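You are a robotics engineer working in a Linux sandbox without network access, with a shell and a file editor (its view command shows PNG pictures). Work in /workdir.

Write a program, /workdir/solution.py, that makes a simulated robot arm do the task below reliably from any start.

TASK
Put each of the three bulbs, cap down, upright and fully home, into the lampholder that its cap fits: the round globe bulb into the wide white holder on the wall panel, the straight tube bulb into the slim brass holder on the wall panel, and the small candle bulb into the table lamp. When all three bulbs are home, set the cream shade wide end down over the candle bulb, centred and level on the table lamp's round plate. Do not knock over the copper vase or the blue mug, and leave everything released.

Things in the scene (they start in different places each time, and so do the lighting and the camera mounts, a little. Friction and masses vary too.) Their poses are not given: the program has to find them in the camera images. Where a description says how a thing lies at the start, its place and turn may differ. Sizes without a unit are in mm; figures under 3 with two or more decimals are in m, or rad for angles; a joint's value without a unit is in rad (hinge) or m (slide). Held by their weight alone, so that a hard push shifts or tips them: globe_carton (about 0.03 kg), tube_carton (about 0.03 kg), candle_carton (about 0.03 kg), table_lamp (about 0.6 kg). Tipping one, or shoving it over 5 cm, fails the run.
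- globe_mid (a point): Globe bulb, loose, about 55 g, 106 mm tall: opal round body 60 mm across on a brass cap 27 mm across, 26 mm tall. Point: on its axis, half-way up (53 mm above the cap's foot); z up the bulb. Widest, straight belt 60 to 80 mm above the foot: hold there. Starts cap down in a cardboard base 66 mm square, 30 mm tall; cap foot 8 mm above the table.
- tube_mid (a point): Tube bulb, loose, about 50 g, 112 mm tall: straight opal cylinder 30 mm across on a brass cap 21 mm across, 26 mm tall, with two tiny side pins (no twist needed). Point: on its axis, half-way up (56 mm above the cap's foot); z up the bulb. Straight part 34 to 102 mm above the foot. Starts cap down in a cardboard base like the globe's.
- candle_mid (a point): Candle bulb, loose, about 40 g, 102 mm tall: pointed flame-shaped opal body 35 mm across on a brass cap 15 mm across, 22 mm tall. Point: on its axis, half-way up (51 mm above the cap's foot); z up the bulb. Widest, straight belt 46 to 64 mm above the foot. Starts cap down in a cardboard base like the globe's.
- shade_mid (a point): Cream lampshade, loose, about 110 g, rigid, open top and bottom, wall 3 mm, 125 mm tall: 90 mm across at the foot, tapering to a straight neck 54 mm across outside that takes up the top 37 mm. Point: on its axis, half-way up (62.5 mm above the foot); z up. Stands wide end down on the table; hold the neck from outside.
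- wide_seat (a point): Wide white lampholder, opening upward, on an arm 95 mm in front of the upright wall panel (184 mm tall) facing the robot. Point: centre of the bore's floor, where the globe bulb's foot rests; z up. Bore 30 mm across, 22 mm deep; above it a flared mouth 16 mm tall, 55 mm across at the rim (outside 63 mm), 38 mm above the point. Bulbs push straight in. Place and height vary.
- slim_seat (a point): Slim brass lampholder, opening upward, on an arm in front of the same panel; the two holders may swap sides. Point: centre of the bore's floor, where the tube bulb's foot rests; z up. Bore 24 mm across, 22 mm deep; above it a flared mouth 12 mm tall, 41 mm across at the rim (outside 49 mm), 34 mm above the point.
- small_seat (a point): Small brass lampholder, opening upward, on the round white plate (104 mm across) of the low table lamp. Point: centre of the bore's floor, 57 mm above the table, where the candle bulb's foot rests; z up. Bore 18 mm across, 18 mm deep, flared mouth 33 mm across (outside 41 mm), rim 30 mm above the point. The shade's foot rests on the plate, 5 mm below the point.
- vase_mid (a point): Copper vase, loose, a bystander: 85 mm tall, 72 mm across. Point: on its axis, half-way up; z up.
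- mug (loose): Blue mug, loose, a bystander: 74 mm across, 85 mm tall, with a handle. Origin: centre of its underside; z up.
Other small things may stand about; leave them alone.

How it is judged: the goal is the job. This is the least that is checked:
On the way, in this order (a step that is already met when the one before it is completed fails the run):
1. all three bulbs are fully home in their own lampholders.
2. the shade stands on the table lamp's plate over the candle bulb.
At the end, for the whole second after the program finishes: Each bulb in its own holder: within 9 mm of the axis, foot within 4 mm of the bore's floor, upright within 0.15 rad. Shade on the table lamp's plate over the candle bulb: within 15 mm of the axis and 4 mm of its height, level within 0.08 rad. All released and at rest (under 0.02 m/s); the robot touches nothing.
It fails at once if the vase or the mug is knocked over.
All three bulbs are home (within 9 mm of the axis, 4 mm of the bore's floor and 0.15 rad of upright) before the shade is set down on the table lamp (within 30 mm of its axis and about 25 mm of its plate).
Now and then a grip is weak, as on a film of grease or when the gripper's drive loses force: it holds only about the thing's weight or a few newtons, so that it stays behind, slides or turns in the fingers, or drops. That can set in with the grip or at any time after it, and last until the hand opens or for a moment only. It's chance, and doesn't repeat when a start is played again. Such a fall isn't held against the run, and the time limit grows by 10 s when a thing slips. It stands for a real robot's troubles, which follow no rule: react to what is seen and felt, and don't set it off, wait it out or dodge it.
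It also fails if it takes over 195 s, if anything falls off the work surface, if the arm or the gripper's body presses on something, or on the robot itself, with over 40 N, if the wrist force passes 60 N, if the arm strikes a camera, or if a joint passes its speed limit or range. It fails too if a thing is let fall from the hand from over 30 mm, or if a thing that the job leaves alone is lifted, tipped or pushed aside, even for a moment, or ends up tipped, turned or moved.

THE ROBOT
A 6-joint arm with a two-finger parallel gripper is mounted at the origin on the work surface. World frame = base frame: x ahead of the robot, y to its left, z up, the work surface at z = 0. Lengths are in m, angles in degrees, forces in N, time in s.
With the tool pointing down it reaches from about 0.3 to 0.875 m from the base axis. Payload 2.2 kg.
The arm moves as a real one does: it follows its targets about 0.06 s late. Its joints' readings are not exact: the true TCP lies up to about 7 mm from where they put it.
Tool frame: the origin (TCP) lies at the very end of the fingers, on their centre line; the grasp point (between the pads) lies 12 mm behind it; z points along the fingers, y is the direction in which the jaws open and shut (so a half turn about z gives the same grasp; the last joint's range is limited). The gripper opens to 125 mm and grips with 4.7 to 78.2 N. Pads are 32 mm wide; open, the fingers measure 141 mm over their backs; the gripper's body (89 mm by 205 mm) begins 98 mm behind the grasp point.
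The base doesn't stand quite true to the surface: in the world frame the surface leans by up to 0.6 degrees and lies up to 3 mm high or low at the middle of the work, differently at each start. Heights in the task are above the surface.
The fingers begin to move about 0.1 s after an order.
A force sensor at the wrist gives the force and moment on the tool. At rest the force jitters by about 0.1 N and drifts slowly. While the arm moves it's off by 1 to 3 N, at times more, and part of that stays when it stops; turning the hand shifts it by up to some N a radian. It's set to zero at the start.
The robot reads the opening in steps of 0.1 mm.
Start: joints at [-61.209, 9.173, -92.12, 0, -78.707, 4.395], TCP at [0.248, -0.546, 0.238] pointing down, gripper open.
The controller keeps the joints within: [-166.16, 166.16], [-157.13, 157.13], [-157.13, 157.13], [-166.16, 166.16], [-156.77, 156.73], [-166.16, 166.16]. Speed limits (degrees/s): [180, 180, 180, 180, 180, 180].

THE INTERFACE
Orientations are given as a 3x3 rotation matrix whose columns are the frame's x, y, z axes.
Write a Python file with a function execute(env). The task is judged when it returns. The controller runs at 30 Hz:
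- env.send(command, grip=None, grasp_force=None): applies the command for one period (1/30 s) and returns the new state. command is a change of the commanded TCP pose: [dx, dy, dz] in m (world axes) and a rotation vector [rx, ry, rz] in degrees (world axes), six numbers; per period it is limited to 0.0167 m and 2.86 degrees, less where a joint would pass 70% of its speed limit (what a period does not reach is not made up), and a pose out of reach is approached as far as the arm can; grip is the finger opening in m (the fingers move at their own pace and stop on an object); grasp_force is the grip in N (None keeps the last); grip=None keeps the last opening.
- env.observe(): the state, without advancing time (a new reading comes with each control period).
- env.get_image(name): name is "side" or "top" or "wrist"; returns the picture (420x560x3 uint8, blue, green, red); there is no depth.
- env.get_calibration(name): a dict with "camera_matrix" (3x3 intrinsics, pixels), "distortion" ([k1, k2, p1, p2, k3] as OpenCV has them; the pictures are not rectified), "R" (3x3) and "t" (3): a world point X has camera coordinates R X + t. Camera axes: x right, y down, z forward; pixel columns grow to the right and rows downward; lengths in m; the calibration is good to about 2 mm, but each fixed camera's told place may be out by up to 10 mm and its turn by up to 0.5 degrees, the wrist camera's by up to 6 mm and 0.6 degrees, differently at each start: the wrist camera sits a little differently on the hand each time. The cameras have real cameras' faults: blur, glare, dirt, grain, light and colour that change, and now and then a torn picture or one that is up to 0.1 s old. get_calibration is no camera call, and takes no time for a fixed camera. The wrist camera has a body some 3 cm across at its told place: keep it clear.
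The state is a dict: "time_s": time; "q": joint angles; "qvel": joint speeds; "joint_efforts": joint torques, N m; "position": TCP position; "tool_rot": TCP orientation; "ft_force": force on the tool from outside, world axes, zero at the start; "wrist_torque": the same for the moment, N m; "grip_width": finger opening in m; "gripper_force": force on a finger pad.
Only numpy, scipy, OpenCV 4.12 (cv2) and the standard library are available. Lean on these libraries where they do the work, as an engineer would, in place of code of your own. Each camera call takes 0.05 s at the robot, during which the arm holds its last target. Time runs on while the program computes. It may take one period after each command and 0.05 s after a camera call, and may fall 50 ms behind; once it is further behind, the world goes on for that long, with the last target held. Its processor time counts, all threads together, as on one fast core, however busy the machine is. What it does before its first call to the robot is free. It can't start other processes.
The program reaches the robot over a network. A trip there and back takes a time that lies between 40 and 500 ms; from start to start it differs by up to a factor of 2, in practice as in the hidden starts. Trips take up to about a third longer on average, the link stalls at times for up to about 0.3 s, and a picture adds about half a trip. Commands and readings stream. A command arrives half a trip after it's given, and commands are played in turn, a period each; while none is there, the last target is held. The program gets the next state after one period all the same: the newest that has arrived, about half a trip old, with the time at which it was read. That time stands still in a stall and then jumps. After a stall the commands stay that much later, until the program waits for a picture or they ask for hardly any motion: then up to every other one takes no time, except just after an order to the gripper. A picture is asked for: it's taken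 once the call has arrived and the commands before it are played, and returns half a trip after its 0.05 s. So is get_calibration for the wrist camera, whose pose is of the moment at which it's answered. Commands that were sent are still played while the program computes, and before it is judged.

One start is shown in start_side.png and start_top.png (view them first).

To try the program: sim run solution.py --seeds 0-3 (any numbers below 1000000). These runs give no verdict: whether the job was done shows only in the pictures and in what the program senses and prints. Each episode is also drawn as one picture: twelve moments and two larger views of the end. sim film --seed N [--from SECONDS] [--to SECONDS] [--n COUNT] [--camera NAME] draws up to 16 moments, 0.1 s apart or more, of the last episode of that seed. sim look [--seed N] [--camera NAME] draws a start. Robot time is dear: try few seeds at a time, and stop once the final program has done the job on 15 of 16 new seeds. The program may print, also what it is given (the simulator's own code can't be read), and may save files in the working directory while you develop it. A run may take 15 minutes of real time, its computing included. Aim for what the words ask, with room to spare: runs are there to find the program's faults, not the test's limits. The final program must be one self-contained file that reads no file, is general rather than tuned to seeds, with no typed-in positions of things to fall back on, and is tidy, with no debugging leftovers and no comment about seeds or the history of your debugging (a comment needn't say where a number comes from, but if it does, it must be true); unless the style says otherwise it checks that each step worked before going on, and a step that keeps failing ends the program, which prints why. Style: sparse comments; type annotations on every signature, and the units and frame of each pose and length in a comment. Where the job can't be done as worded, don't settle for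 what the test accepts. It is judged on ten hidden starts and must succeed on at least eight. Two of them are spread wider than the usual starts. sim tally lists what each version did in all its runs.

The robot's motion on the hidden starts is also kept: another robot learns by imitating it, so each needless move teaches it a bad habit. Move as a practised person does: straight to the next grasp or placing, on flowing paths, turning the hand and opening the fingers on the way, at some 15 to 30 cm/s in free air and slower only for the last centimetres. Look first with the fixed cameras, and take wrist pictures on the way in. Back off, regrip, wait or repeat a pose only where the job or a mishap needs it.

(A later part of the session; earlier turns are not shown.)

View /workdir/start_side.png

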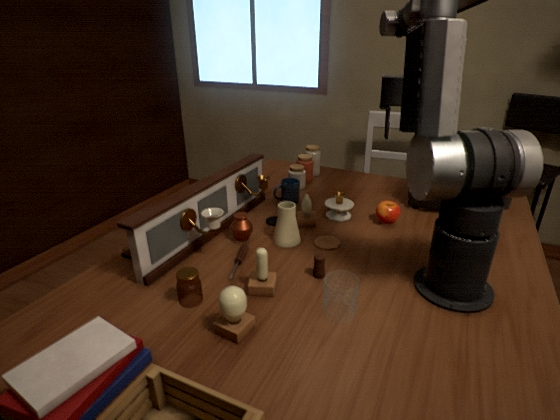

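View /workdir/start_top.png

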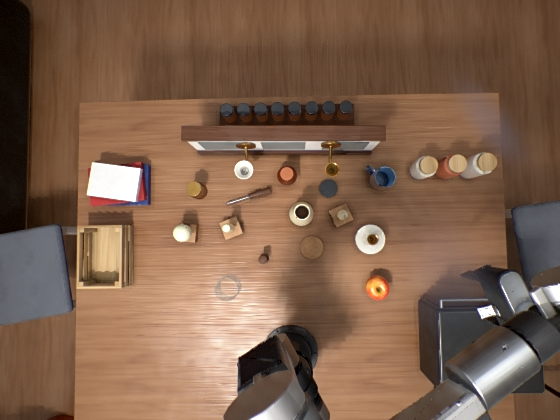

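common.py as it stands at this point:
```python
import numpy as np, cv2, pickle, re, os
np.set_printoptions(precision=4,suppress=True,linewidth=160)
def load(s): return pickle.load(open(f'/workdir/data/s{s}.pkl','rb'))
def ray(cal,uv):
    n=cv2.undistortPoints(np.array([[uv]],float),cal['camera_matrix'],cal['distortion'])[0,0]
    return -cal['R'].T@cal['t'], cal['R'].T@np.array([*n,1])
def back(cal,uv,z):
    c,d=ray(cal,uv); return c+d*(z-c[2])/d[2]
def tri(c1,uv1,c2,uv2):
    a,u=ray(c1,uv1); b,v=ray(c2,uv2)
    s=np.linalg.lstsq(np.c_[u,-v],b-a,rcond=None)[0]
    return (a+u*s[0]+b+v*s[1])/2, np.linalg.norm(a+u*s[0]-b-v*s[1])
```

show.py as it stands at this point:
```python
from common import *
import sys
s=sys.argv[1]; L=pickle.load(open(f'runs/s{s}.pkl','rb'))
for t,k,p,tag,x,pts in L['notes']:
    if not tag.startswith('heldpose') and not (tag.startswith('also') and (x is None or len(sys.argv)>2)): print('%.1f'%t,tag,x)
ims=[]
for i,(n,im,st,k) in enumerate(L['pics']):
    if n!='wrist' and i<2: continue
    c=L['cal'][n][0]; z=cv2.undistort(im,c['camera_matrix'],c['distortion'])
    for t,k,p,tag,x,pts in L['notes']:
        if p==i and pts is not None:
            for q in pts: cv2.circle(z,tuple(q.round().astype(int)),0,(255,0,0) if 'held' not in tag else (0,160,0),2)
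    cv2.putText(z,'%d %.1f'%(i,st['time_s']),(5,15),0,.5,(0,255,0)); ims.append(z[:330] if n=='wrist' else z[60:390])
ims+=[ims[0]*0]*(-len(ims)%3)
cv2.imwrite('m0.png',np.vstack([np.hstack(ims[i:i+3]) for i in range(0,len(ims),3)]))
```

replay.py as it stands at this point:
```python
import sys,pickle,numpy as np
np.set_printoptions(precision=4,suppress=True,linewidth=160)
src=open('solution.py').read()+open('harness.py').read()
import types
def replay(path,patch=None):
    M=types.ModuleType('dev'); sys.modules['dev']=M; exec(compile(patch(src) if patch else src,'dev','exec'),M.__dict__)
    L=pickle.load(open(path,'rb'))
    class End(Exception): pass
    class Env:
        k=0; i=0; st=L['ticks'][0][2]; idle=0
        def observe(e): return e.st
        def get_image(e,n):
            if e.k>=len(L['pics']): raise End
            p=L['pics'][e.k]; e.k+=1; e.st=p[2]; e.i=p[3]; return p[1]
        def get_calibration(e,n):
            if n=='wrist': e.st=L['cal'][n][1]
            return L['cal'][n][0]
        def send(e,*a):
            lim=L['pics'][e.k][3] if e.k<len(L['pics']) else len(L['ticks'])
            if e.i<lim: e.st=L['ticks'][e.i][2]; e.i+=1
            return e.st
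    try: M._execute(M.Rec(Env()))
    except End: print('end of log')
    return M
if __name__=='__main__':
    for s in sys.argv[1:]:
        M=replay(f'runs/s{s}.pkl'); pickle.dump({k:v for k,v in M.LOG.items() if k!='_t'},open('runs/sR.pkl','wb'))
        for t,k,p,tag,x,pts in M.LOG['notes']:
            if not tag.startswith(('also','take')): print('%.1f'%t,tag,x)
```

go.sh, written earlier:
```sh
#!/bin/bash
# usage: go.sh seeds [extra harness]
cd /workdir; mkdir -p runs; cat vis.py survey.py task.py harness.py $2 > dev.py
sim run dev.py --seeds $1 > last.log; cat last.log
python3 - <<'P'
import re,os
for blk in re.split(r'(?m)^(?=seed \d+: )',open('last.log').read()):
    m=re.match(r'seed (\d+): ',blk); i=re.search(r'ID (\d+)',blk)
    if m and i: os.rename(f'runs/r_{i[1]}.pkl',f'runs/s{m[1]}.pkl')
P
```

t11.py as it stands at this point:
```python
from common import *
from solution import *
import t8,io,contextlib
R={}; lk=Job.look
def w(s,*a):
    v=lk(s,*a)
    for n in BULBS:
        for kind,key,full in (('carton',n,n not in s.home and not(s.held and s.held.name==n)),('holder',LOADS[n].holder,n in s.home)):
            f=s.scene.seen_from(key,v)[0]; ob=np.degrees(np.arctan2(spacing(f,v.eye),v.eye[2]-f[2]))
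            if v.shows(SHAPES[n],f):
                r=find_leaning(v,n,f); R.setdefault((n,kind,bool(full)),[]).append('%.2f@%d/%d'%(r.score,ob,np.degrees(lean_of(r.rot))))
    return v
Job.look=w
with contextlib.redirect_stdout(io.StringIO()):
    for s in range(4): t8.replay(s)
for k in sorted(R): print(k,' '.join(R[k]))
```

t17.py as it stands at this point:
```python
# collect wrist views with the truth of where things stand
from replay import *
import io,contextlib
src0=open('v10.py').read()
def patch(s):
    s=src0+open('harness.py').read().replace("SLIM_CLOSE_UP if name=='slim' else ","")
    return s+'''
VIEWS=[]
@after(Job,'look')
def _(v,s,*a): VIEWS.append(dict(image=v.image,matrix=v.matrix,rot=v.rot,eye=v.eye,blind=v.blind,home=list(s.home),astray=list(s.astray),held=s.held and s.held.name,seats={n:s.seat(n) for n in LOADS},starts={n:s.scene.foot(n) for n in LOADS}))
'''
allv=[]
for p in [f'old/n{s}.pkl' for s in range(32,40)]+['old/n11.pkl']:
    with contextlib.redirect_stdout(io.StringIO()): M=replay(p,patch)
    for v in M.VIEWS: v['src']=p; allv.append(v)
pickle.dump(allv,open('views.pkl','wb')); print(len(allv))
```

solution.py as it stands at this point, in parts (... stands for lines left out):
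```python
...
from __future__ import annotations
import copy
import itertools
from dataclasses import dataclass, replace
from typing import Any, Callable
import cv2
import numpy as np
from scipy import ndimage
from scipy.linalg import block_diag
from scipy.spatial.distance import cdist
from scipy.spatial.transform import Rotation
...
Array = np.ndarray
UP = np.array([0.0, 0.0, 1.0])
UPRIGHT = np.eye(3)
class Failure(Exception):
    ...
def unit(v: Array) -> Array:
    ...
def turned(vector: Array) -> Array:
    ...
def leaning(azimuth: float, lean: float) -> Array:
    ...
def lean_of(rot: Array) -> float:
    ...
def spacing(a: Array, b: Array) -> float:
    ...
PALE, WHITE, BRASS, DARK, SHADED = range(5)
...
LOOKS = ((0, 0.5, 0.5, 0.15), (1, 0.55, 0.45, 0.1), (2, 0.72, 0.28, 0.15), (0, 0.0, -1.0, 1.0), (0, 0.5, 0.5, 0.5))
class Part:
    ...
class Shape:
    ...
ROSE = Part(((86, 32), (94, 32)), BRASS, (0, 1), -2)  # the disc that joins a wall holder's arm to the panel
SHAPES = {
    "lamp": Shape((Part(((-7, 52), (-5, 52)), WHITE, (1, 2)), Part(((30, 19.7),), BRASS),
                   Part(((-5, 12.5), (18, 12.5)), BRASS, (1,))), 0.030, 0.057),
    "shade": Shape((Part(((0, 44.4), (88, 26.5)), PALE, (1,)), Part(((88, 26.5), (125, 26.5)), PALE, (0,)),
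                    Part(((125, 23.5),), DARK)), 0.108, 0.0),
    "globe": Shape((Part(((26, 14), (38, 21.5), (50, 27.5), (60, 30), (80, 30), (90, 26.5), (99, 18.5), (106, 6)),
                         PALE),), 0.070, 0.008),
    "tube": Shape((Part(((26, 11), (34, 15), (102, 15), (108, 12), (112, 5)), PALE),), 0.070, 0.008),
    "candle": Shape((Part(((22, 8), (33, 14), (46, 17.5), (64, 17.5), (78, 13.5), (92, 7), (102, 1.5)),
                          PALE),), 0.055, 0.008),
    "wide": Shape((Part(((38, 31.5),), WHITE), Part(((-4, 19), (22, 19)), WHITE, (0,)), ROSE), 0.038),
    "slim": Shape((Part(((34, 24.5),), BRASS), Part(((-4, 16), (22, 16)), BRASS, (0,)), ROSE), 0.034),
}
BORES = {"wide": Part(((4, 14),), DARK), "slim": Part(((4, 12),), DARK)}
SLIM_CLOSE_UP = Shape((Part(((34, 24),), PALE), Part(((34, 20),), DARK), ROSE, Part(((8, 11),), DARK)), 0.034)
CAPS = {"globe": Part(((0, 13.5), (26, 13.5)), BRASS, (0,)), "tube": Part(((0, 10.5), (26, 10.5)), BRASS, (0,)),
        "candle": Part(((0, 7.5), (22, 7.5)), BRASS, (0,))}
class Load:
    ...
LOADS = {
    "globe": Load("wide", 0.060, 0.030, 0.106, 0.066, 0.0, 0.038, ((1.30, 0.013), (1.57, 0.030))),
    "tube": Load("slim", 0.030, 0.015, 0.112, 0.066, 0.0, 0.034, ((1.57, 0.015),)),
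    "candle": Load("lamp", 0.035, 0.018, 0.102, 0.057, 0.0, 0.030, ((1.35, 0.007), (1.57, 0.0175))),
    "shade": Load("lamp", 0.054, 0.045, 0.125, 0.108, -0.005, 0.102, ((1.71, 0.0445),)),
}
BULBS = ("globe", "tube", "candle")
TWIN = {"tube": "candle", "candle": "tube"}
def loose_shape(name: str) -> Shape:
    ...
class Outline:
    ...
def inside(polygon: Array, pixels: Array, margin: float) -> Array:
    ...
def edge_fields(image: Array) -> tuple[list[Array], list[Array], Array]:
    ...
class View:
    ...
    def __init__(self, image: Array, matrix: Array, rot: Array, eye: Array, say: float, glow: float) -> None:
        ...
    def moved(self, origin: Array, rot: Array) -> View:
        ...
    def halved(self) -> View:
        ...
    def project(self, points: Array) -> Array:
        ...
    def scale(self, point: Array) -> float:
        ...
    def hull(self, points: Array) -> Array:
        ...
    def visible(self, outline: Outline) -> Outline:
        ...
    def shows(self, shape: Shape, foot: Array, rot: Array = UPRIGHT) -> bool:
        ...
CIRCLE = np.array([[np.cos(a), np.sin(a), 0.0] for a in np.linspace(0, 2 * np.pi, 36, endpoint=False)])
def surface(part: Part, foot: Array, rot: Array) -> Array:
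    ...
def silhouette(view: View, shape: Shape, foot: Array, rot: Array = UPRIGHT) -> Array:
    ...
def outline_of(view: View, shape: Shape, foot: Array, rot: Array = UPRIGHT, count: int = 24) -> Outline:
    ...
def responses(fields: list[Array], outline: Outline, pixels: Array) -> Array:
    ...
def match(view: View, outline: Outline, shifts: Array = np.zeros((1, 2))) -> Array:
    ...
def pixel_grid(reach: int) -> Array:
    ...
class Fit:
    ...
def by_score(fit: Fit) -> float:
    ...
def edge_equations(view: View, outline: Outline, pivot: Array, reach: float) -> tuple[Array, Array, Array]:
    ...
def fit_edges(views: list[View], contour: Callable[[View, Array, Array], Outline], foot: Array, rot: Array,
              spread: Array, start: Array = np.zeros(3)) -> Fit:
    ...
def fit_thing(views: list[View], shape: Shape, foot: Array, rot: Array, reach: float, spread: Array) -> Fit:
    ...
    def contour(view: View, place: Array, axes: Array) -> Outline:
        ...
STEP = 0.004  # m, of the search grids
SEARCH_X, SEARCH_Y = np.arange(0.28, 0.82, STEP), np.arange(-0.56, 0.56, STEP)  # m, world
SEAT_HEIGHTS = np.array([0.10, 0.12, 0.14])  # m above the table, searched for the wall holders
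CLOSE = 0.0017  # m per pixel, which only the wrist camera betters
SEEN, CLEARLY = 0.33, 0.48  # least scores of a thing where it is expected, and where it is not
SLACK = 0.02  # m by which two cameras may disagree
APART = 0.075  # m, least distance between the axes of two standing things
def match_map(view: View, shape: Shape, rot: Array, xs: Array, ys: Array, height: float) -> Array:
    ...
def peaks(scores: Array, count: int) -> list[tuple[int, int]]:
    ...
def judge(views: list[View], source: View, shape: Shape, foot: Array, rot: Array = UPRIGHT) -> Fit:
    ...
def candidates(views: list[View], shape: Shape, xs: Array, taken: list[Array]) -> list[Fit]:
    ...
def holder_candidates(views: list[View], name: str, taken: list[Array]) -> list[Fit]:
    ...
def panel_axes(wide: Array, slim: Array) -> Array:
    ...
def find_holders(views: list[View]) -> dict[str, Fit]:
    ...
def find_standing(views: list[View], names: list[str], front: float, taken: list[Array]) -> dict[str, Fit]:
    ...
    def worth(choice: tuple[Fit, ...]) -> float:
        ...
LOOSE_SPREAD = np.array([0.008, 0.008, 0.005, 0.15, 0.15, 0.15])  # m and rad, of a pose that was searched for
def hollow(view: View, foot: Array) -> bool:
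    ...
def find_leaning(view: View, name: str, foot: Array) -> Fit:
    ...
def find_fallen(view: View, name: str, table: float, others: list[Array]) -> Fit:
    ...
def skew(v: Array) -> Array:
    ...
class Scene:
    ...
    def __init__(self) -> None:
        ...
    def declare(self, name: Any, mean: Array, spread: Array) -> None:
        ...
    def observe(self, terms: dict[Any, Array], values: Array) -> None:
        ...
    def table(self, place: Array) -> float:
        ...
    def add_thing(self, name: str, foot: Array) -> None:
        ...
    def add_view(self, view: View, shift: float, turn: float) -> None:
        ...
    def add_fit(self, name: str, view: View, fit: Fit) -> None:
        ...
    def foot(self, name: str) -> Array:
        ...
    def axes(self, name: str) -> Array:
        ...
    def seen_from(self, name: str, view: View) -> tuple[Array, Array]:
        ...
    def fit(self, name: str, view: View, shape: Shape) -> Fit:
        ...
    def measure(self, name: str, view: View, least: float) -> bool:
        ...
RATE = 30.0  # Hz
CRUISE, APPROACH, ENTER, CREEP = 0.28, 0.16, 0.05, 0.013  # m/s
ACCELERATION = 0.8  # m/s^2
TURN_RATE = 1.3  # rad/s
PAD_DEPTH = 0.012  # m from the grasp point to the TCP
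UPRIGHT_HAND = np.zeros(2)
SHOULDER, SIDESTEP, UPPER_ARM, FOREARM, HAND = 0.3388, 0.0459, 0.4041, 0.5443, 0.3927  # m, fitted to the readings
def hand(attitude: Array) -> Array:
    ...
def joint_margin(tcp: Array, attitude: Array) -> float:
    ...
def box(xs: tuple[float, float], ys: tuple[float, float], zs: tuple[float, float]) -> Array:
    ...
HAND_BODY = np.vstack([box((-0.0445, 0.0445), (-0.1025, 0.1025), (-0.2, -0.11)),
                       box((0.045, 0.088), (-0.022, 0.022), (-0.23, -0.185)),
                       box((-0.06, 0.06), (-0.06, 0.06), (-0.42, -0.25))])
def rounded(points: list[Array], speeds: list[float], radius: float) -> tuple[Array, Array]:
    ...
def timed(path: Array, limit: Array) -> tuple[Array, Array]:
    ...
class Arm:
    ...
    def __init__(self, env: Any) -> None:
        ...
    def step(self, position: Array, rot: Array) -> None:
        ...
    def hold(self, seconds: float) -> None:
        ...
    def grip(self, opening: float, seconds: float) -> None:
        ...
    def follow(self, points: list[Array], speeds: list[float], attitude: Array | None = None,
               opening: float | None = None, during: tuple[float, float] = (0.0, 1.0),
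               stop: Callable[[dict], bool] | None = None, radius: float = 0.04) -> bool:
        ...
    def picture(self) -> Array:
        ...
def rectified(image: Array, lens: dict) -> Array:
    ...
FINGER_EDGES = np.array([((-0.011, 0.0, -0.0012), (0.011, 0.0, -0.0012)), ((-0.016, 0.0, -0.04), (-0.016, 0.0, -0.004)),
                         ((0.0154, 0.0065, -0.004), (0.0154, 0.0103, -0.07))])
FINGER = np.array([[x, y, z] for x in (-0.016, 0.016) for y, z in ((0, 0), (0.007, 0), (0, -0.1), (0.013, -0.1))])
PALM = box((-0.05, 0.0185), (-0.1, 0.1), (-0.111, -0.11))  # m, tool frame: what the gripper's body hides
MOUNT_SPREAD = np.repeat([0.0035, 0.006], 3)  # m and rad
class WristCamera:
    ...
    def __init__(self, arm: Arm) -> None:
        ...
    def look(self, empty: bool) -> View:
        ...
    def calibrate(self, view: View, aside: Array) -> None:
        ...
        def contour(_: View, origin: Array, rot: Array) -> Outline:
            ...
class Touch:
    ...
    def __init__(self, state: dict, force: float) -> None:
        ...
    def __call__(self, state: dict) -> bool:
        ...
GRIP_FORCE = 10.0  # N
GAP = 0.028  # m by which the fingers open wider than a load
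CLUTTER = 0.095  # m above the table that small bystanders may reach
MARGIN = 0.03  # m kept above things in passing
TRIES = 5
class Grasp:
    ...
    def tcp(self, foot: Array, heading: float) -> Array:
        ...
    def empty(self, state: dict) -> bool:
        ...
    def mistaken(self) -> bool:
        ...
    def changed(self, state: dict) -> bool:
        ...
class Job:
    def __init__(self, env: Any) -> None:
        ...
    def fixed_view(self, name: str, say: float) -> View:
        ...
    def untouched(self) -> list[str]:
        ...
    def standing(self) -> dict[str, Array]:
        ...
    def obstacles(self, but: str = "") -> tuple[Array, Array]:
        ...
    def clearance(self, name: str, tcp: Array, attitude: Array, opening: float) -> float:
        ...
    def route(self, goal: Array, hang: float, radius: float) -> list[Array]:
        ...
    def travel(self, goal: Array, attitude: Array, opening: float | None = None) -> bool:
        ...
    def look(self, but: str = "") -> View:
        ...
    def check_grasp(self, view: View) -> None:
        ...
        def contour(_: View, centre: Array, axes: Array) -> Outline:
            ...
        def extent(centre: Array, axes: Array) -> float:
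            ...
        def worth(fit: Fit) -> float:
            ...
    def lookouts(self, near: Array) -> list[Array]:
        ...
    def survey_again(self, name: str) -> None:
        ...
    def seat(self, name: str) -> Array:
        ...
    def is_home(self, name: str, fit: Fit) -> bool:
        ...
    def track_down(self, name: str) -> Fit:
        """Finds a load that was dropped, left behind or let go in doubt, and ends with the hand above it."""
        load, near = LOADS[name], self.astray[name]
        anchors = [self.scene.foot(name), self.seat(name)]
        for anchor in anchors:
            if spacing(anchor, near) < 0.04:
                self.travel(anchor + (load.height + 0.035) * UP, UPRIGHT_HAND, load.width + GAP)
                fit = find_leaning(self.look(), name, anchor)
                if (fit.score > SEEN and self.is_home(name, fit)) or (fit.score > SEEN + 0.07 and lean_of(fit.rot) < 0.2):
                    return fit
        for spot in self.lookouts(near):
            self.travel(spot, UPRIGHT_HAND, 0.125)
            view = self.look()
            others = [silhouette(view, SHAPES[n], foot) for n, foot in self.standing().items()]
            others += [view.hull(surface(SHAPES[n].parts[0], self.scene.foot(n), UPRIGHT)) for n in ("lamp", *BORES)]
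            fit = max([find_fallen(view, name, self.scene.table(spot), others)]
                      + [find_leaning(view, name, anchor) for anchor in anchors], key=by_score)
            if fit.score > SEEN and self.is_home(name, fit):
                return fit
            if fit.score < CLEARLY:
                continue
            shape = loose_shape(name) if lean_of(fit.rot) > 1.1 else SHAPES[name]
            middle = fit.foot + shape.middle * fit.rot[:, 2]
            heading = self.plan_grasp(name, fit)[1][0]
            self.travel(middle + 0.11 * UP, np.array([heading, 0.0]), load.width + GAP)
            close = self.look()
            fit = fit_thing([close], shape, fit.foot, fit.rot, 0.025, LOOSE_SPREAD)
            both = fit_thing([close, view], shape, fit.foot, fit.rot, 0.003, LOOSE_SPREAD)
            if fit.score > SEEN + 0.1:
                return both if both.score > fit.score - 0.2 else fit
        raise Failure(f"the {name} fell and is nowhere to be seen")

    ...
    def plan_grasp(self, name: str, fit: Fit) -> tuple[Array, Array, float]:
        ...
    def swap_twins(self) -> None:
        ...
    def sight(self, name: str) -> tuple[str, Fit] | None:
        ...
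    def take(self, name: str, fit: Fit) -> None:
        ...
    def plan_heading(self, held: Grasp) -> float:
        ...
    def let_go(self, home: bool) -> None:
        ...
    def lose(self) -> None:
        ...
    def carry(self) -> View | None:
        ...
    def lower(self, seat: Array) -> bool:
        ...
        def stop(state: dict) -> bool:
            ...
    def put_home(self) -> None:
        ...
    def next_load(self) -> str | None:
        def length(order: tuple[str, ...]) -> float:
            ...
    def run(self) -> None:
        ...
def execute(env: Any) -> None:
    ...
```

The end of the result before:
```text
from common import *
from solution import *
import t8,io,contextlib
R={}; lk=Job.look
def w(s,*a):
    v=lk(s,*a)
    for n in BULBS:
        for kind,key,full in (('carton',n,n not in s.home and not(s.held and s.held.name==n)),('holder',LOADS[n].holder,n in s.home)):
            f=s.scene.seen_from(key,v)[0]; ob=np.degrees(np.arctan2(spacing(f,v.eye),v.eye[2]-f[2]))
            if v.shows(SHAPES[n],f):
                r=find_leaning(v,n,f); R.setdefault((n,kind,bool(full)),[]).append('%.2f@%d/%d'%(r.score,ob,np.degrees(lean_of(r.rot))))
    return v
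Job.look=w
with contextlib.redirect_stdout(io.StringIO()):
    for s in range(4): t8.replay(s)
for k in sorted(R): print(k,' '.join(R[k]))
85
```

```bash
cd /workdir && export OMP_NUM_THREADS=1 OPENBLAS_NUM_THREADS=1; cat > t18.py <<'P'
from common import *
from solution import *
import solution as S,sys
V=pickle.load(open('views.pkl','rb')); out=[]
def mk(d):
    v=View(d['image'],d['matrix'],d['rot'],d['eye'],2.0,.5); v.blind=d['blind']; return v
if __name__=='__main__':
  name=sys.argv[1]; R={}
  for d in V:
    v=mk(d); f=d['seats'][name]
    if not v.shows(SHAPES[name],f): continue
    full=name in d['home'] or (name=='shade' and name in d['astray'] and 'n35' in d['src'])
    r=find_leaning(v,name,f); ob=np.degrees(np.arctan2(spacing(f,v.eye),v.eye[2]-f[2]))
    R.setdefault(full,[]).append('%.2f@%d/%d'%(r.score,ob,np.degrees(lean_of(r.rot))))
    if full or r.score>.3:
        m=v.project(f+.05*UP); z=cv2.resize(cv2.getRectSubPix(v.image,(130,130),tuple(map(float,m))),None,fx=2,fy=2,interpolation=cv2.INTER_CUBIC)
        for q in v.project(v.visible(outline_of(v,SHAPES[name],r.foot,r.rot,30)).points): cv2.circle(z,tuple(((q-m+65)*2-.5).round().astype(int)),1,(255,0,0),-1)
        cv2.putText(z,'%s %d %.2f %s'%(d['src'][-6:-4],full,r.score,((r.foot-f)*1000).round()),(3,15),0,.45,(0,160,0),1); out.append(z)
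  for k in R: print(k,' '.join(R[k]))
  out+=[out[0]*0]*(-len(out)%6)
  cv2.imwrite('m2.png',np.vstack([np.hstack(out[i:i+6]) for i in range(0,len(out),6)]))
P
python3 t18.py candle
```

View /workdir/m2.png

```text
False 0.12@8/1 0.14@10/1 0.16@11/1 0.13@12/0 0.20@10/0 -0.05@35/0 0.05@8/0 0.15@11/0 0.14@9/1 0.14@15/0 0.12@15/0 -0.07@10/0 0.12@11/1
True 0.47@29/0 0.13@12/0 0.16@11/0 0.66@31/0 0.16@12/0 0.31@10/0 0.21@12/1 0.09@13/1 0.62@30/0 0.27@14/0 0.24@12/0 0.18@12/1
```

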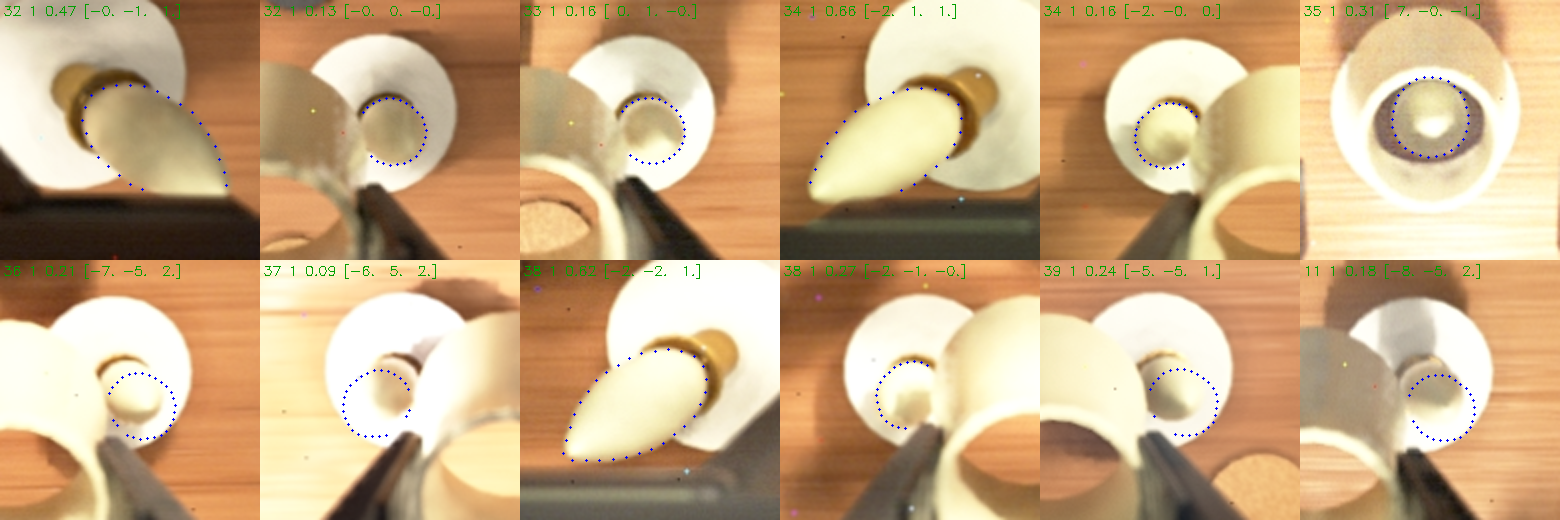

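```bash
cd /workdir && export OMP_NUM_THREADS=1 OPENBLAS_NUM_THREADS=1; python3 - <<'P'
s=open('solution.py').read()
old=s[s.index("        for anchor in anchors:\n            if spacing(anchor, near)"):s.index("        for spot in self.lookouts(near):")]
new='''        for anchor in anchors:
            if spacing(anchor, near) < 0.04:
                # From straight above, the candle does not stand out against the lamp's white plate.
                aside = np.copysign(0.13, -anchor[1]) if name == "candle" and anchor is anchors[1] else 0.0
                self.travel(anchor + [0.0, aside, load.height + 0.035], UPRIGHT_HAND, load.width + GAP)
                fit = find_leaning(self.look(), name, anchor)
                if fit.score > SEEN and self.is_home(name, fit):
                    return fit
                if fit.score > SEEN + 0.07 and lean_of(fit.rot) < 0.2 and not aside:
                    return fit
'''
open('solution.py','w').write(s.replace(old,new))
P
cat >> inject.py <<'P'
_run = Job.run
def _r(s):
    for k in range(4):
        try: return _run(s)
        except Failure as f:
            name = s.held.name if s.held else s.next_load()
            print('FAIL', name, f); note('FAIL', str(f))
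            if s.held: s.let_go(False)
            s.astray.pop(name, None); s.home[name] = s.seat(name)
Job.run = _r
if 'doubt' in PLAN:
    _lg = Job.let_go
    Job.let_go = lambda s, home: _lg(s, home and s.held.name not in PLAN['doubt'])
P
echo '{"tube":[0.14,10],"candle":[0.14,10],"doubt":["candle","shade"]}' > plan.json; ./go.sh 40 inject.py; python3 show.py 40 q
```

```text
seed 40: ran (115.92 s, 15.76 s of it while the program computed)
  peaks (forces smoothed over 0.04 s; joint_speed as a share of its limit): {'wrist_N': 47.35, 'joint_speed': 0.7}
  printed:
    The candle slipped out of the fingers.
    FAIL candle the candle is not home after 5 tries
    The tube slipped out of the fingers.
    FAIL tube there is no room to take hold of the tube
    Done: three bulbs home, shade on the lamp.
    ID 17302065
seed 40 drawn, picture: /workdir/pics/film_55_40.png
1 run
0.0 survey {'lamp': [454.0, 301.0, 56.0], 'shade': [523.0, 170.0, -1.0], 'globe': [462.0, -210.0, 10.0], 'tube': [422.0, 51.0, 9.0], 'candle': [480.0, -320.0, 11.0], 'wide': [579.0, -208.0, 127.0], 'slim': [572.0, 74.0, 118.0]}
4.2 sight globe ('globe', '[ 466.9 -198.7   10.5] lean 0.0 az 0 score 0.75')
6.5 take globe ((array([ 0.,  0., 54.]), 0), array([0., 0.]))
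7.8 held ('globe', array([ 0.,  0., 54.]), np.float64(0.0), True, False, 0.059696)
11.2 LOWER globe seat [ 585.4 -197.9  119.4] contact 4.0 lat [-0.25 -0.15] att [0. 0.] -> True home True
12.8 sight candle ('candle', '[ 486.8 -310.6    9.7] lean 0.0 az 0 score 0.59')
14.7 take candle ((array([ 0.,  0., 45.]), 0), array([0., 0.]))
15.7 INJECT candle
18.1 fallen [ 473.4 -146.     7.5] lean 76.5 az 98 score 0.79
18.1 leaning [ 487.8 -312.1    9.9] lean 0.0 az 21 score 0.10
18.1 leaning [457.6 307.1  54. ] lean 0.0 az -67 score 0.05
22.0 tracked candle [ 473.9 -144.5   10.9] lean 72.4 az 98 score 0.80
26.5 take candle ((array([-44.9,   0. ,  23.1]), 52), array([ 98., -20.]))
31.5 held ('candle', array([-44.9,   0. ,  23.1]), np.float64(51.9), False, False, 0.034319999999999996)
34.6 LOWER candle seat [450.8 309.6  55.8] contact 3.6 lat [-0.18  0.12] att [-20.  52.] -> True home False
37.0 leaning [444.9 310.3  55.5] lean 0.8 az -174 score 0.21
39.0 fallen [436.9 559.9   5.6] lean 74.2 az -113 score 0.39
39.0 leaning [ 487.2 -310.7    9.8] lean 0.0 az 0 score 0.00
39.0 leaning [450.4 309.1  54.6] lean 0.2 az -98 score 0.19
42.3 fallen [585.9   0.8   8.8] lean 6.3 az -7 score 0.46
42.3 leaning [ 488.4 -312.4   10.2] lean 0.1 az -52 score 0.05
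42.3 leaning [448.4 311.7  55.3] lean 0.3 az 137 score 0.30
45.3 fallen [ 250.2 -360.     7. ] lean 67.7 az 99 score 0.61
45.3 leaning [ 487.3 -309.8    9.4] lean 0.1 az 52 score 0.14
45.3 leaning [446.6 310.4  54. ] lean 0.4 az -173 score 0.39
52.5 fallen [ 252.5 -294.     8.9] lean 7.0 az 107 score 0.50
52.5 leaning [ 488.1 -321.8   10.4] lean 1.1 az -81 score 0.32
52.5 leaning [450.7 311.4  54.6] lean 0.0 az 0 score 0.00
56.6 tracked candle [ 252.5 -292.4   -3.7] lean 12.1 az 138 score 0.50
63.3 take candle (None, array([-42.,  12.]))
64.8 fallen [390.6  65.8   9.4] lean 2.3 az 152 score 0.52
64.8 leaning [ 491.8 -321.8   10.5] lean 1.3 az -68 score 0.31
64.8 leaning [450.5 311.   55.7] lean 0.0 az 0 score 0.00
68.3 tracked candle [409.   60.6   6.1] lean 11.9 az -8 score 0.34
72.5 take candle ((array([ 0., -0., 45.]), 0), array([ -8., -12.]))
76.0 fallen [ 251.6 -288.8    9.6] lean 12.3 az -33 score 0.62
76.0 leaning [ 487.1 -310.7    9.5] lean 0.0 az 0 score 0.00
76.0 leaning [449.3 310.2  55.8] lean 0.4 az 88 score 0.27
80.8 tracked candle [ 249.1 -286.5    7.4] lean 20.4 az -49 score 0.52
85.1 take candle (None, array([-49., -20.]))
85.1 FAIL the candle is not home after 5 tries
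87.1 sight tube ('tube', '[425.4  59.2   8. ] lean 0.0 az 0 score 0.57')
89.2 take tube ((array([ 0.,  0., 54.]), 0), array([0., 0.]))
89.9 INJECT tube
92.4 fallen [584.9   3.9   8. ] lean 1.9 az -19 score 0.52
92.4 leaning [428.9  50.9   7.7] lean 1.7 az -73 score 0.21
92.4 leaning [576.6  79.3 114.8] lean 0.9 az -95 score 0.27
95.7 tracked tube [599.4   1.4   6.7] lean 4.8 az -176 score 0.42
98.2 take tube ((array([ 5.5, -0. , 53.8]), 0), array([0., 0.]))
100.7 fallen [523.2  54.8  14.4] lean 87.7 az 23 score 0.68
100.7 leaning [433.3  62.2   6.5] lean 1.4 az 19 score 0.21
100.7 leaning [584.   81.7 114.8] lean 1.4 az -4 score 0.20
100.7 FAIL there is no room to take hold of the tube
105.1 sight shade ('shade', '[522.6 179.4  -1.1] lean 0.0 az 0 score 0.69')
107.2 take shade ((array([ 0.,  0., 96.]), 0), array([-20.,   0.]))
108.5 held ('shade', array([ 0.,  0., 96.]), np.float64(0.0), True, False, 0.054287999999999996)
112.8 LOWER shade seat [450.3 310.3  50.6] contact -0.7 lat [0.   0.01] att [0. 0.] -> True home False
113.6 leaning [454.5 315.6  54.1] lean 1.6 az -106 score 0.49
113.6 tracked shade [454.5 315.6  54.1] lean 1.6 az -106 score 0.49
```

View /workdir/m0.png

View /workdir/pics/film_55_40.png

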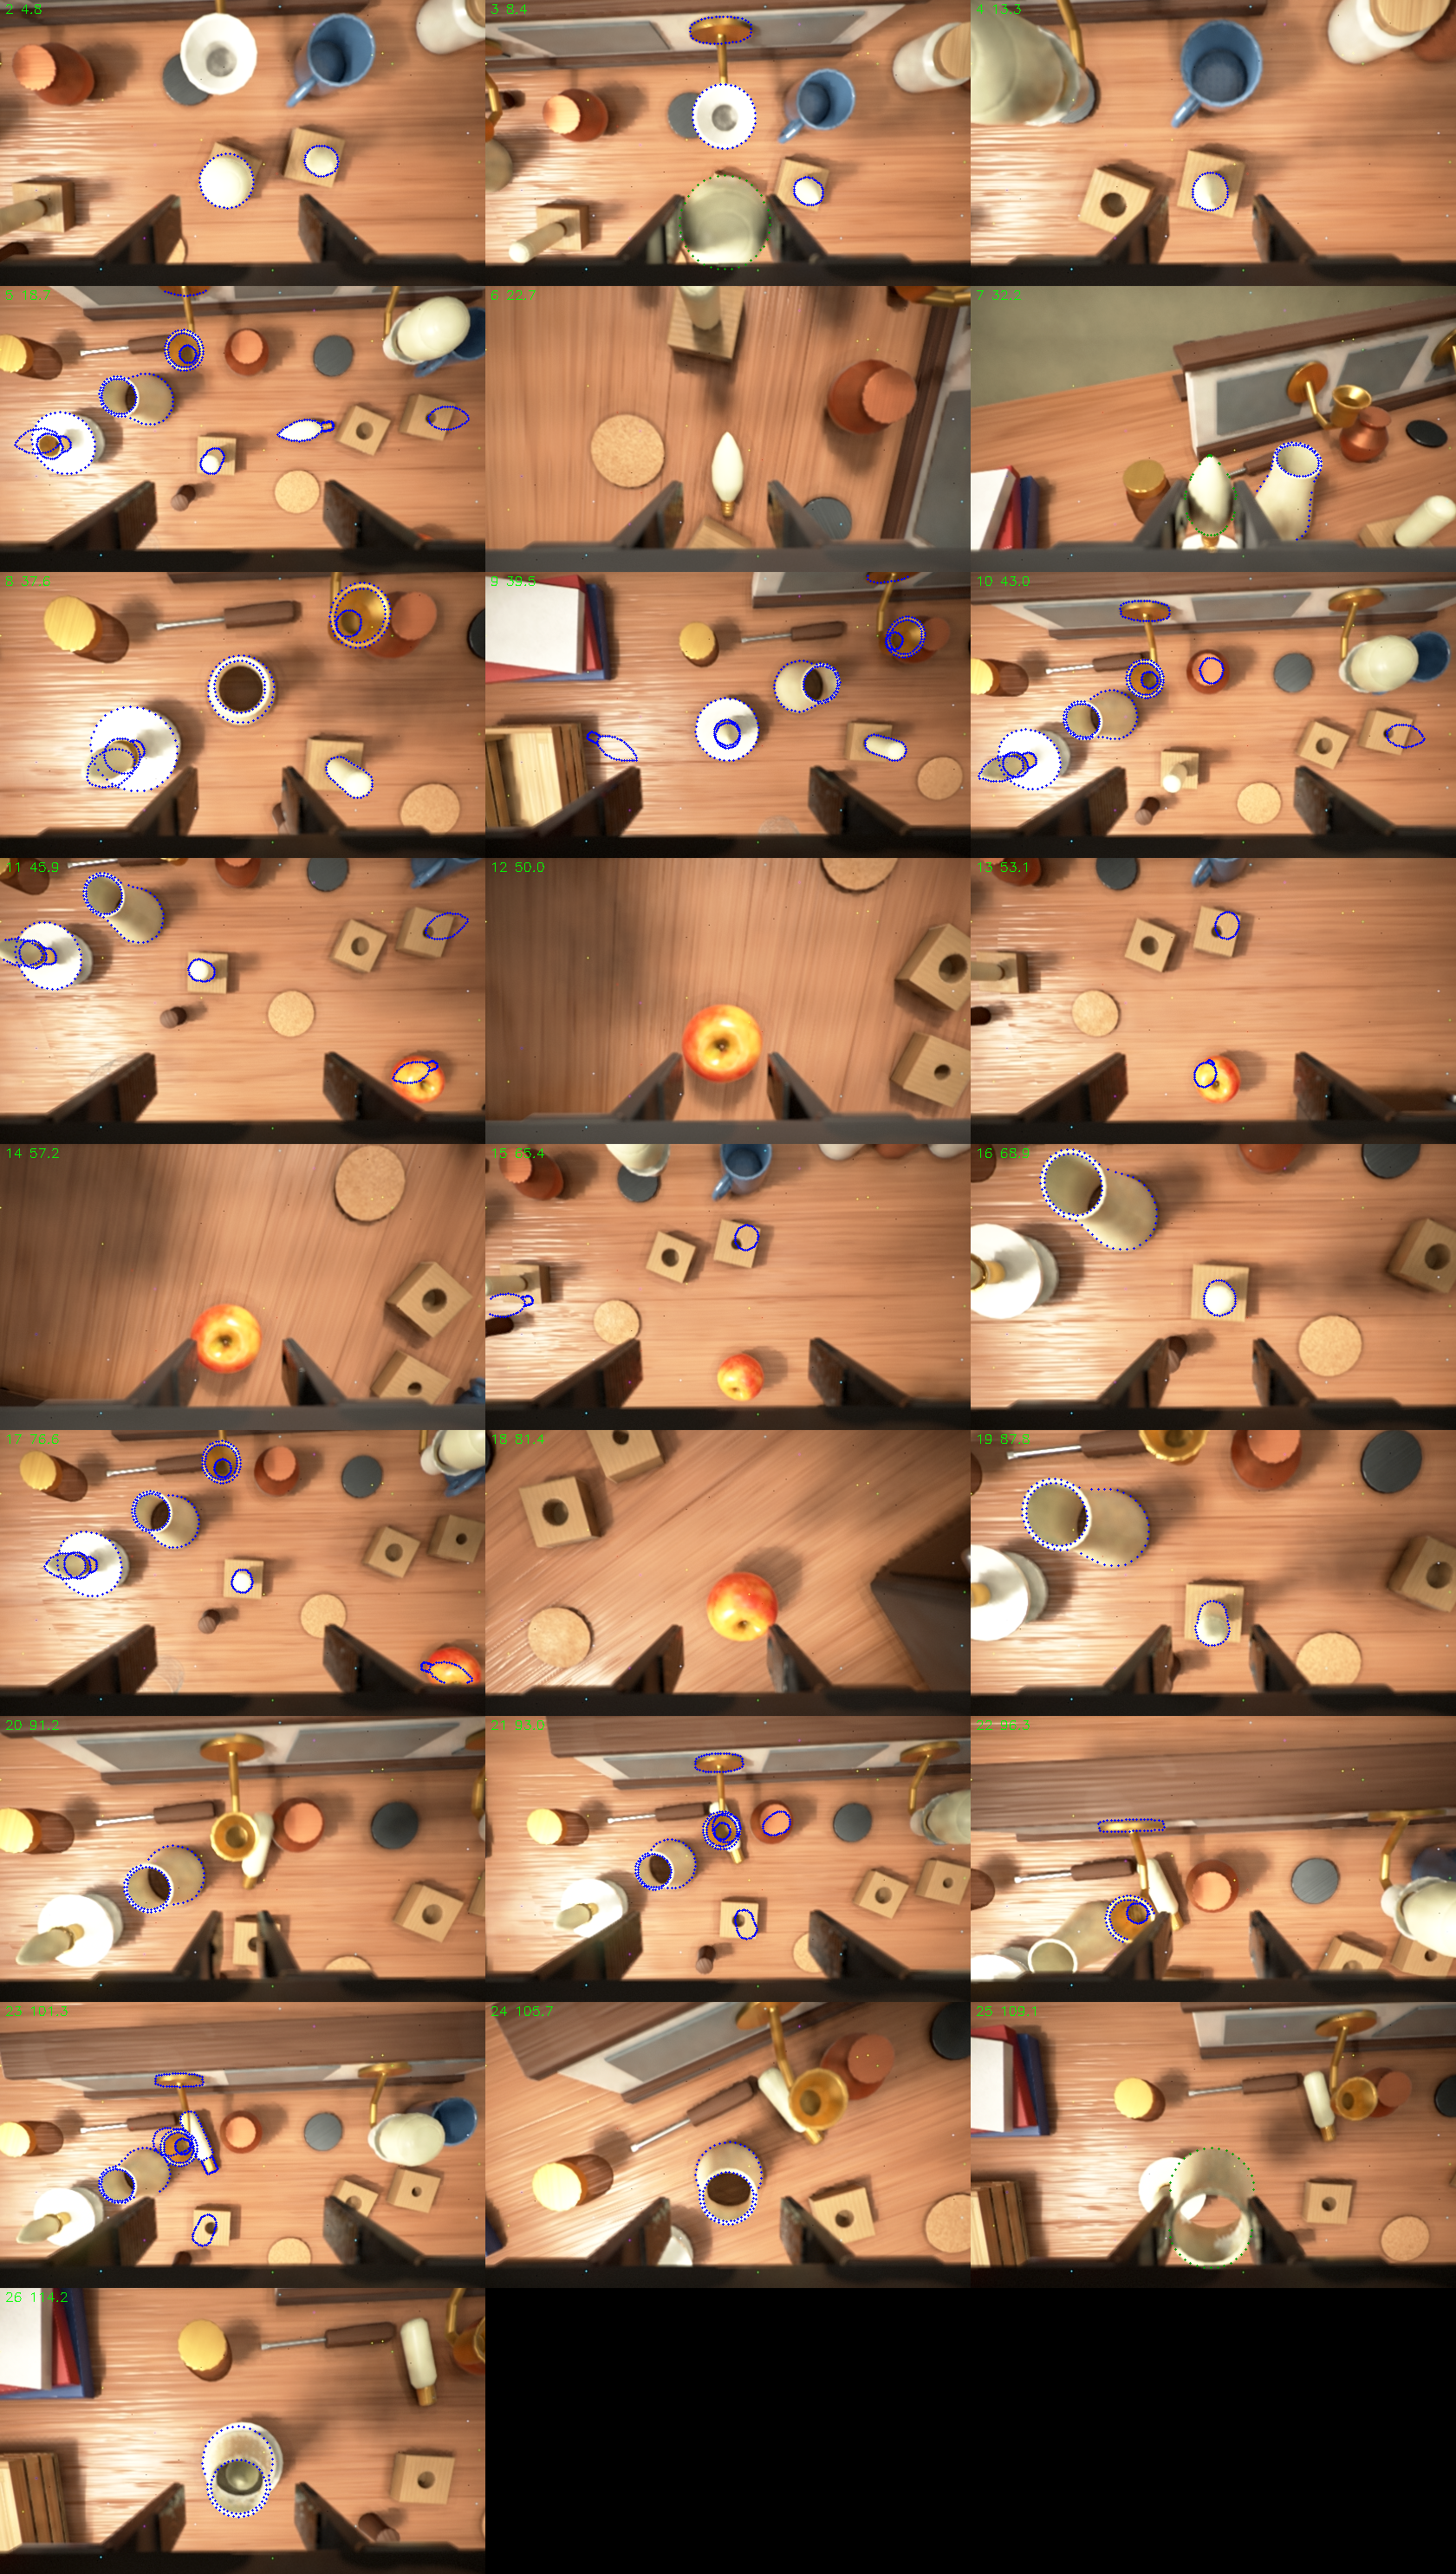

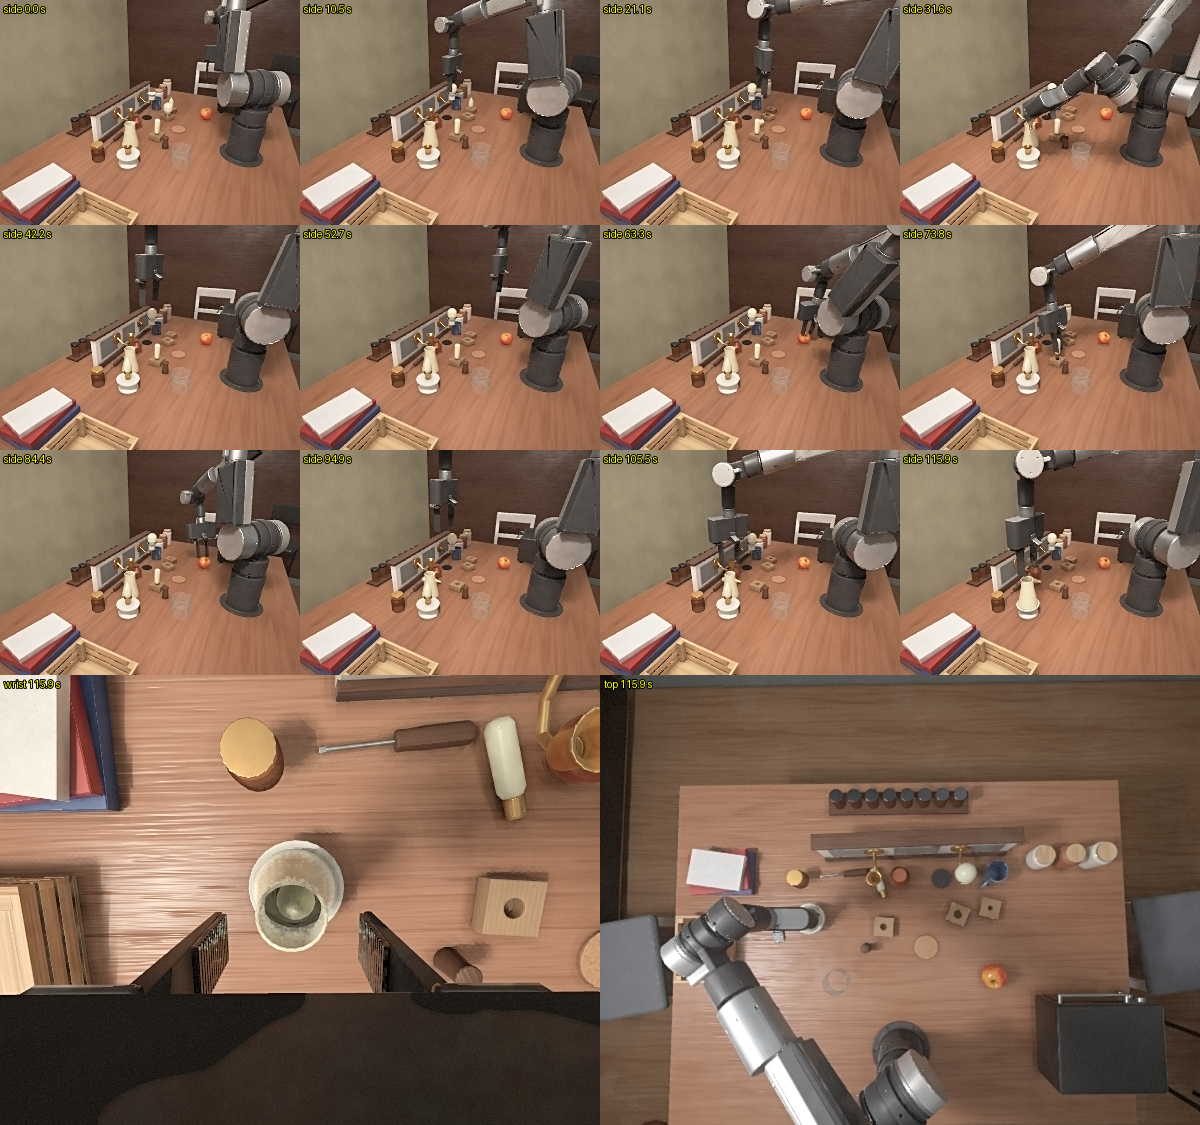

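```bash
cd /workdir && export OMP_NUM_THREADS=1 OPENBLAS_NUM_THREADS=1; cp runs/s40.pkl old/d40.pkl; cp solution.py v11.py
cat > t17b.py <<'P'
from replay import *
import io,contextlib
def patch(s):
    return s+'''
VIEWS=[]
@after(Job,'look')
def _(v,s,*a): VIEWS.append(dict(image=v.image,matrix=v.matrix,rot=v.rot,eye=v.eye,blind=v.blind,home=list(s.home),astray=list(s.astray),held=s.held and s.held.name,seats={n:s.seat(n) for n in LOADS},starts={n:s.scene.foot(n) for n in LOADS}))
'''+open('inject.py').read()
M=replay('old/d40.pkl',patch); allv=[v for v in pickle.load(open('views.pkl','rb')) if 'd40' not in v['src']]
for i,v in enumerate(M.VIEWS):
    v['src']='old/d40.pkl'; v['i']=i+2
    if i+2>=8: v['home']=list(set(v['home'])|{'candle'})
    if 'tube' in v['home']: v['home'].remove('tube'); v['astray'].append('tube')
    allv.append(v)
pickle.dump(allv,open('views.pkl','wb')); print(len(allv))
P
python3 t17b.py
cat > t19.py <<'P'
from t18 import *
def col(v,shape,f,rot=UPRIGHT):
    m=np.zeros(v.image.shape[:2],np.uint8); cv2.fillConvexPoly(m,v.hull(surface(shape.parts[0],f,rot)).round().astype(np.int32),1)
    m=cv2.erode(m,np.ones((5,5),np.uint8))
    for p in v.blind: cv2.fillConvexPoly(m,p.round().astype(np.int32),0)
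    if m.sum()<20: return None
    px=v.image[m>0].astype(float)+10; bg=v.image[40:260:4,::4].reshape(-1,3).astype(float)+10
    return np.median(px[:,0]/px[:,2]),np.median(px[:,1]/px[:,2]),np.median(bg[:,0]/bg[:,2]),np.median(bg[:,1]/bg[:,2])
R={}
for d in V:
    v=mk(d)
    for n in LOADS:
        for kind,f,full in (('start',d['starts'][n],n not in d['home']+d['astray']+[d['held']]),('seat',d['seats'][n],n in d['home'])):
            if n in d['astray'] and not full or (n=='shade' and not full): continue
            if v.shows(SHAPES[n],f) and (c:=col(v,SHAPES[n],f)): R.setdefault((n,kind,full),[]).append(c)
for k in sorted(R):
    a=np.array(R[k]); q=lambda x:np.percentile(x,[0,10,50,90,100]).round(2)
    print('%-28s'%str(k),len(a),'B/R',q(a[:,0]),'G/R',q(a[:,1]),'dB',q(a[:,0]-a[:,2]),'dG',q(a[:,1]-a[:,3]))
D={d.get('i'):d for d in V}
print('apple',col(mk(D[11]),SHAPES['candle'],np.array([250.2,-360,7])/1000,leaning(np.radians(99),np.radians(68))))
print('vase',col(mk(D[10]),SHAPES['candle'],np.array([585.9,.8,8.8])/1000))
print('lying',col(mk(D[5]),SHAPES['candle'],np.array([473.4,-146,7.5])/1000,leaning(np.radians(98),np.radians(76))))
P
python3 t19.py
```

```text
The candle slipped out of the fingers.
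FAIL candle the candle is not home after 5 tries
The tube slipped out of the fingers.
FAIL tube there is no room to take hold of the tube
Done: three bulbs home, shade on the lamp.
110
('candle', 'seat', False)    13 B/R [0.27 0.29 0.39 0.58 0.73] G/R [0.66 0.68 0.72 0.81 0.94] dB [-0.21 -0.19 -0.11  0.08  0.11] dG [-0.15 -0.07  0.02  0.09  0.13]
('candle', 'seat', True)     21 B/R [0.65 0.66 0.69 0.84 0.88] G/R [0.88 0.9  0.91 0.98 1.  ] dB [0.1  0.12 0.19 0.4  0.45] dG [0.08 0.16 0.19 0.3  0.32]
('candle', 'start', False)   19 B/R [0.47 0.52 0.58 0.66 0.74] G/R [0.73 0.77 0.86 0.91 0.96] dB [-0.02  0.01  0.08  0.16  0.17] dG [0.03 0.05 0.11 0.18 0.22]
('candle', 'start', True)    17 B/R [0.55 0.64 0.74 0.93 0.97] G/R [0.81 0.86 0.95 1.   1.  ] dB [0.06 0.14 0.22 0.48 0.51] dG [0.08 0.1  0.19 0.3  0.31]
('globe', 'seat', False)     11 B/R [0.86 0.87 0.9  0.93 0.98] G/R [0.96 0.97 0.98 0.99 1.  ] dB [0.32 0.35 0.4  0.44 0.48] dG [0.14 0.18 0.26 0.27 0.3 ]
('globe', 'seat', True)      9 B/R [0.74 0.75 0.81 0.94 0.96] G/R [0.95 0.97 0.98 1.   1.  ] dB [0.2  0.23 0.28 0.4  0.46] dG [0.18 0.18 0.23 0.27 0.32]
('globe', 'start', False)    22 B/R [0.42 0.46 0.49 0.57 0.6 ] G/R [0.67 0.69 0.74 0.79 0.81] dB [-0.06 -0.05 -0.01  0.07  0.09] dG [-0.04 -0.02  0.03  0.09  0.11]
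('globe', 'start', True)     22 B/R [0.71 0.76 0.87 1.   1.  ] G/R [0.93 0.97 0.99 1.   1.  ] dB [0.24 0.29 0.37 0.48 0.51] dG [0.12 0.17 0.26 0.31 0.31]
('shade', 'start', True)     36 B/R [0.51 0.55 0.6  0.78 0.92] G/R [0.76 0.8  0.84 0.95 1.  ] dB [0.03 0.04 0.11 0.27 0.46] dG [0.06 0.07 0.11 0.24 0.29]
('tube', 'seat', False)      19 B/R [0.25 0.29 0.37 0.45 0.83] G/R [0.62 0.67 0.7  0.75 0.94] dB [-0.23 -0.21 -0.15 -0.04  0.29] dG [-0.17 -0.08 -0.04  0.03  0.21]
('tube', 'seat', True)       2 B/R [0.68 0.69 0.75 0.8  0.82] G/R [0.92 0.93 0.95 0.97 0.98] dB [0.09 0.12 0.23 0.34 0.36] dG [0.12 0.13 0.19 0.26 0.27]
('tube', 'start', False)     18 B/R [0.41 0.45 0.52 0.6  0.83] G/R [0.69 0.7  0.76 0.85 0.98] dB [-0.06 -0.05 -0.    0.08  0.24] dG [-0.08 -0.05  0.01  0.1   0.14]
('tube', 'start', True)      27 B/R [0.55 0.58 0.77 0.91 0.97] G/R [0.79 0.8  0.96 1.   1.  ] dB [0.06 0.09 0.26 0.42 0.44] dG [0.07 0.09 0.24 0.28 0.31]
apple (np.float64(0.37735849056603776), np.float64(0.8377358490566038), np.float64(0.5248080417326065), np.float64(0.7238493723849372))
vase (np.float64(0.4790874524714829), np.float64(0.6996197718631179), np.float64(0.5427350427350427), np.float64(0.7389558232931727))
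lying (np.float64(0.9547169811320755), np.float64(1.0), np.float64(0.5258964143426295), np.float64(0.7248908296943232))
```

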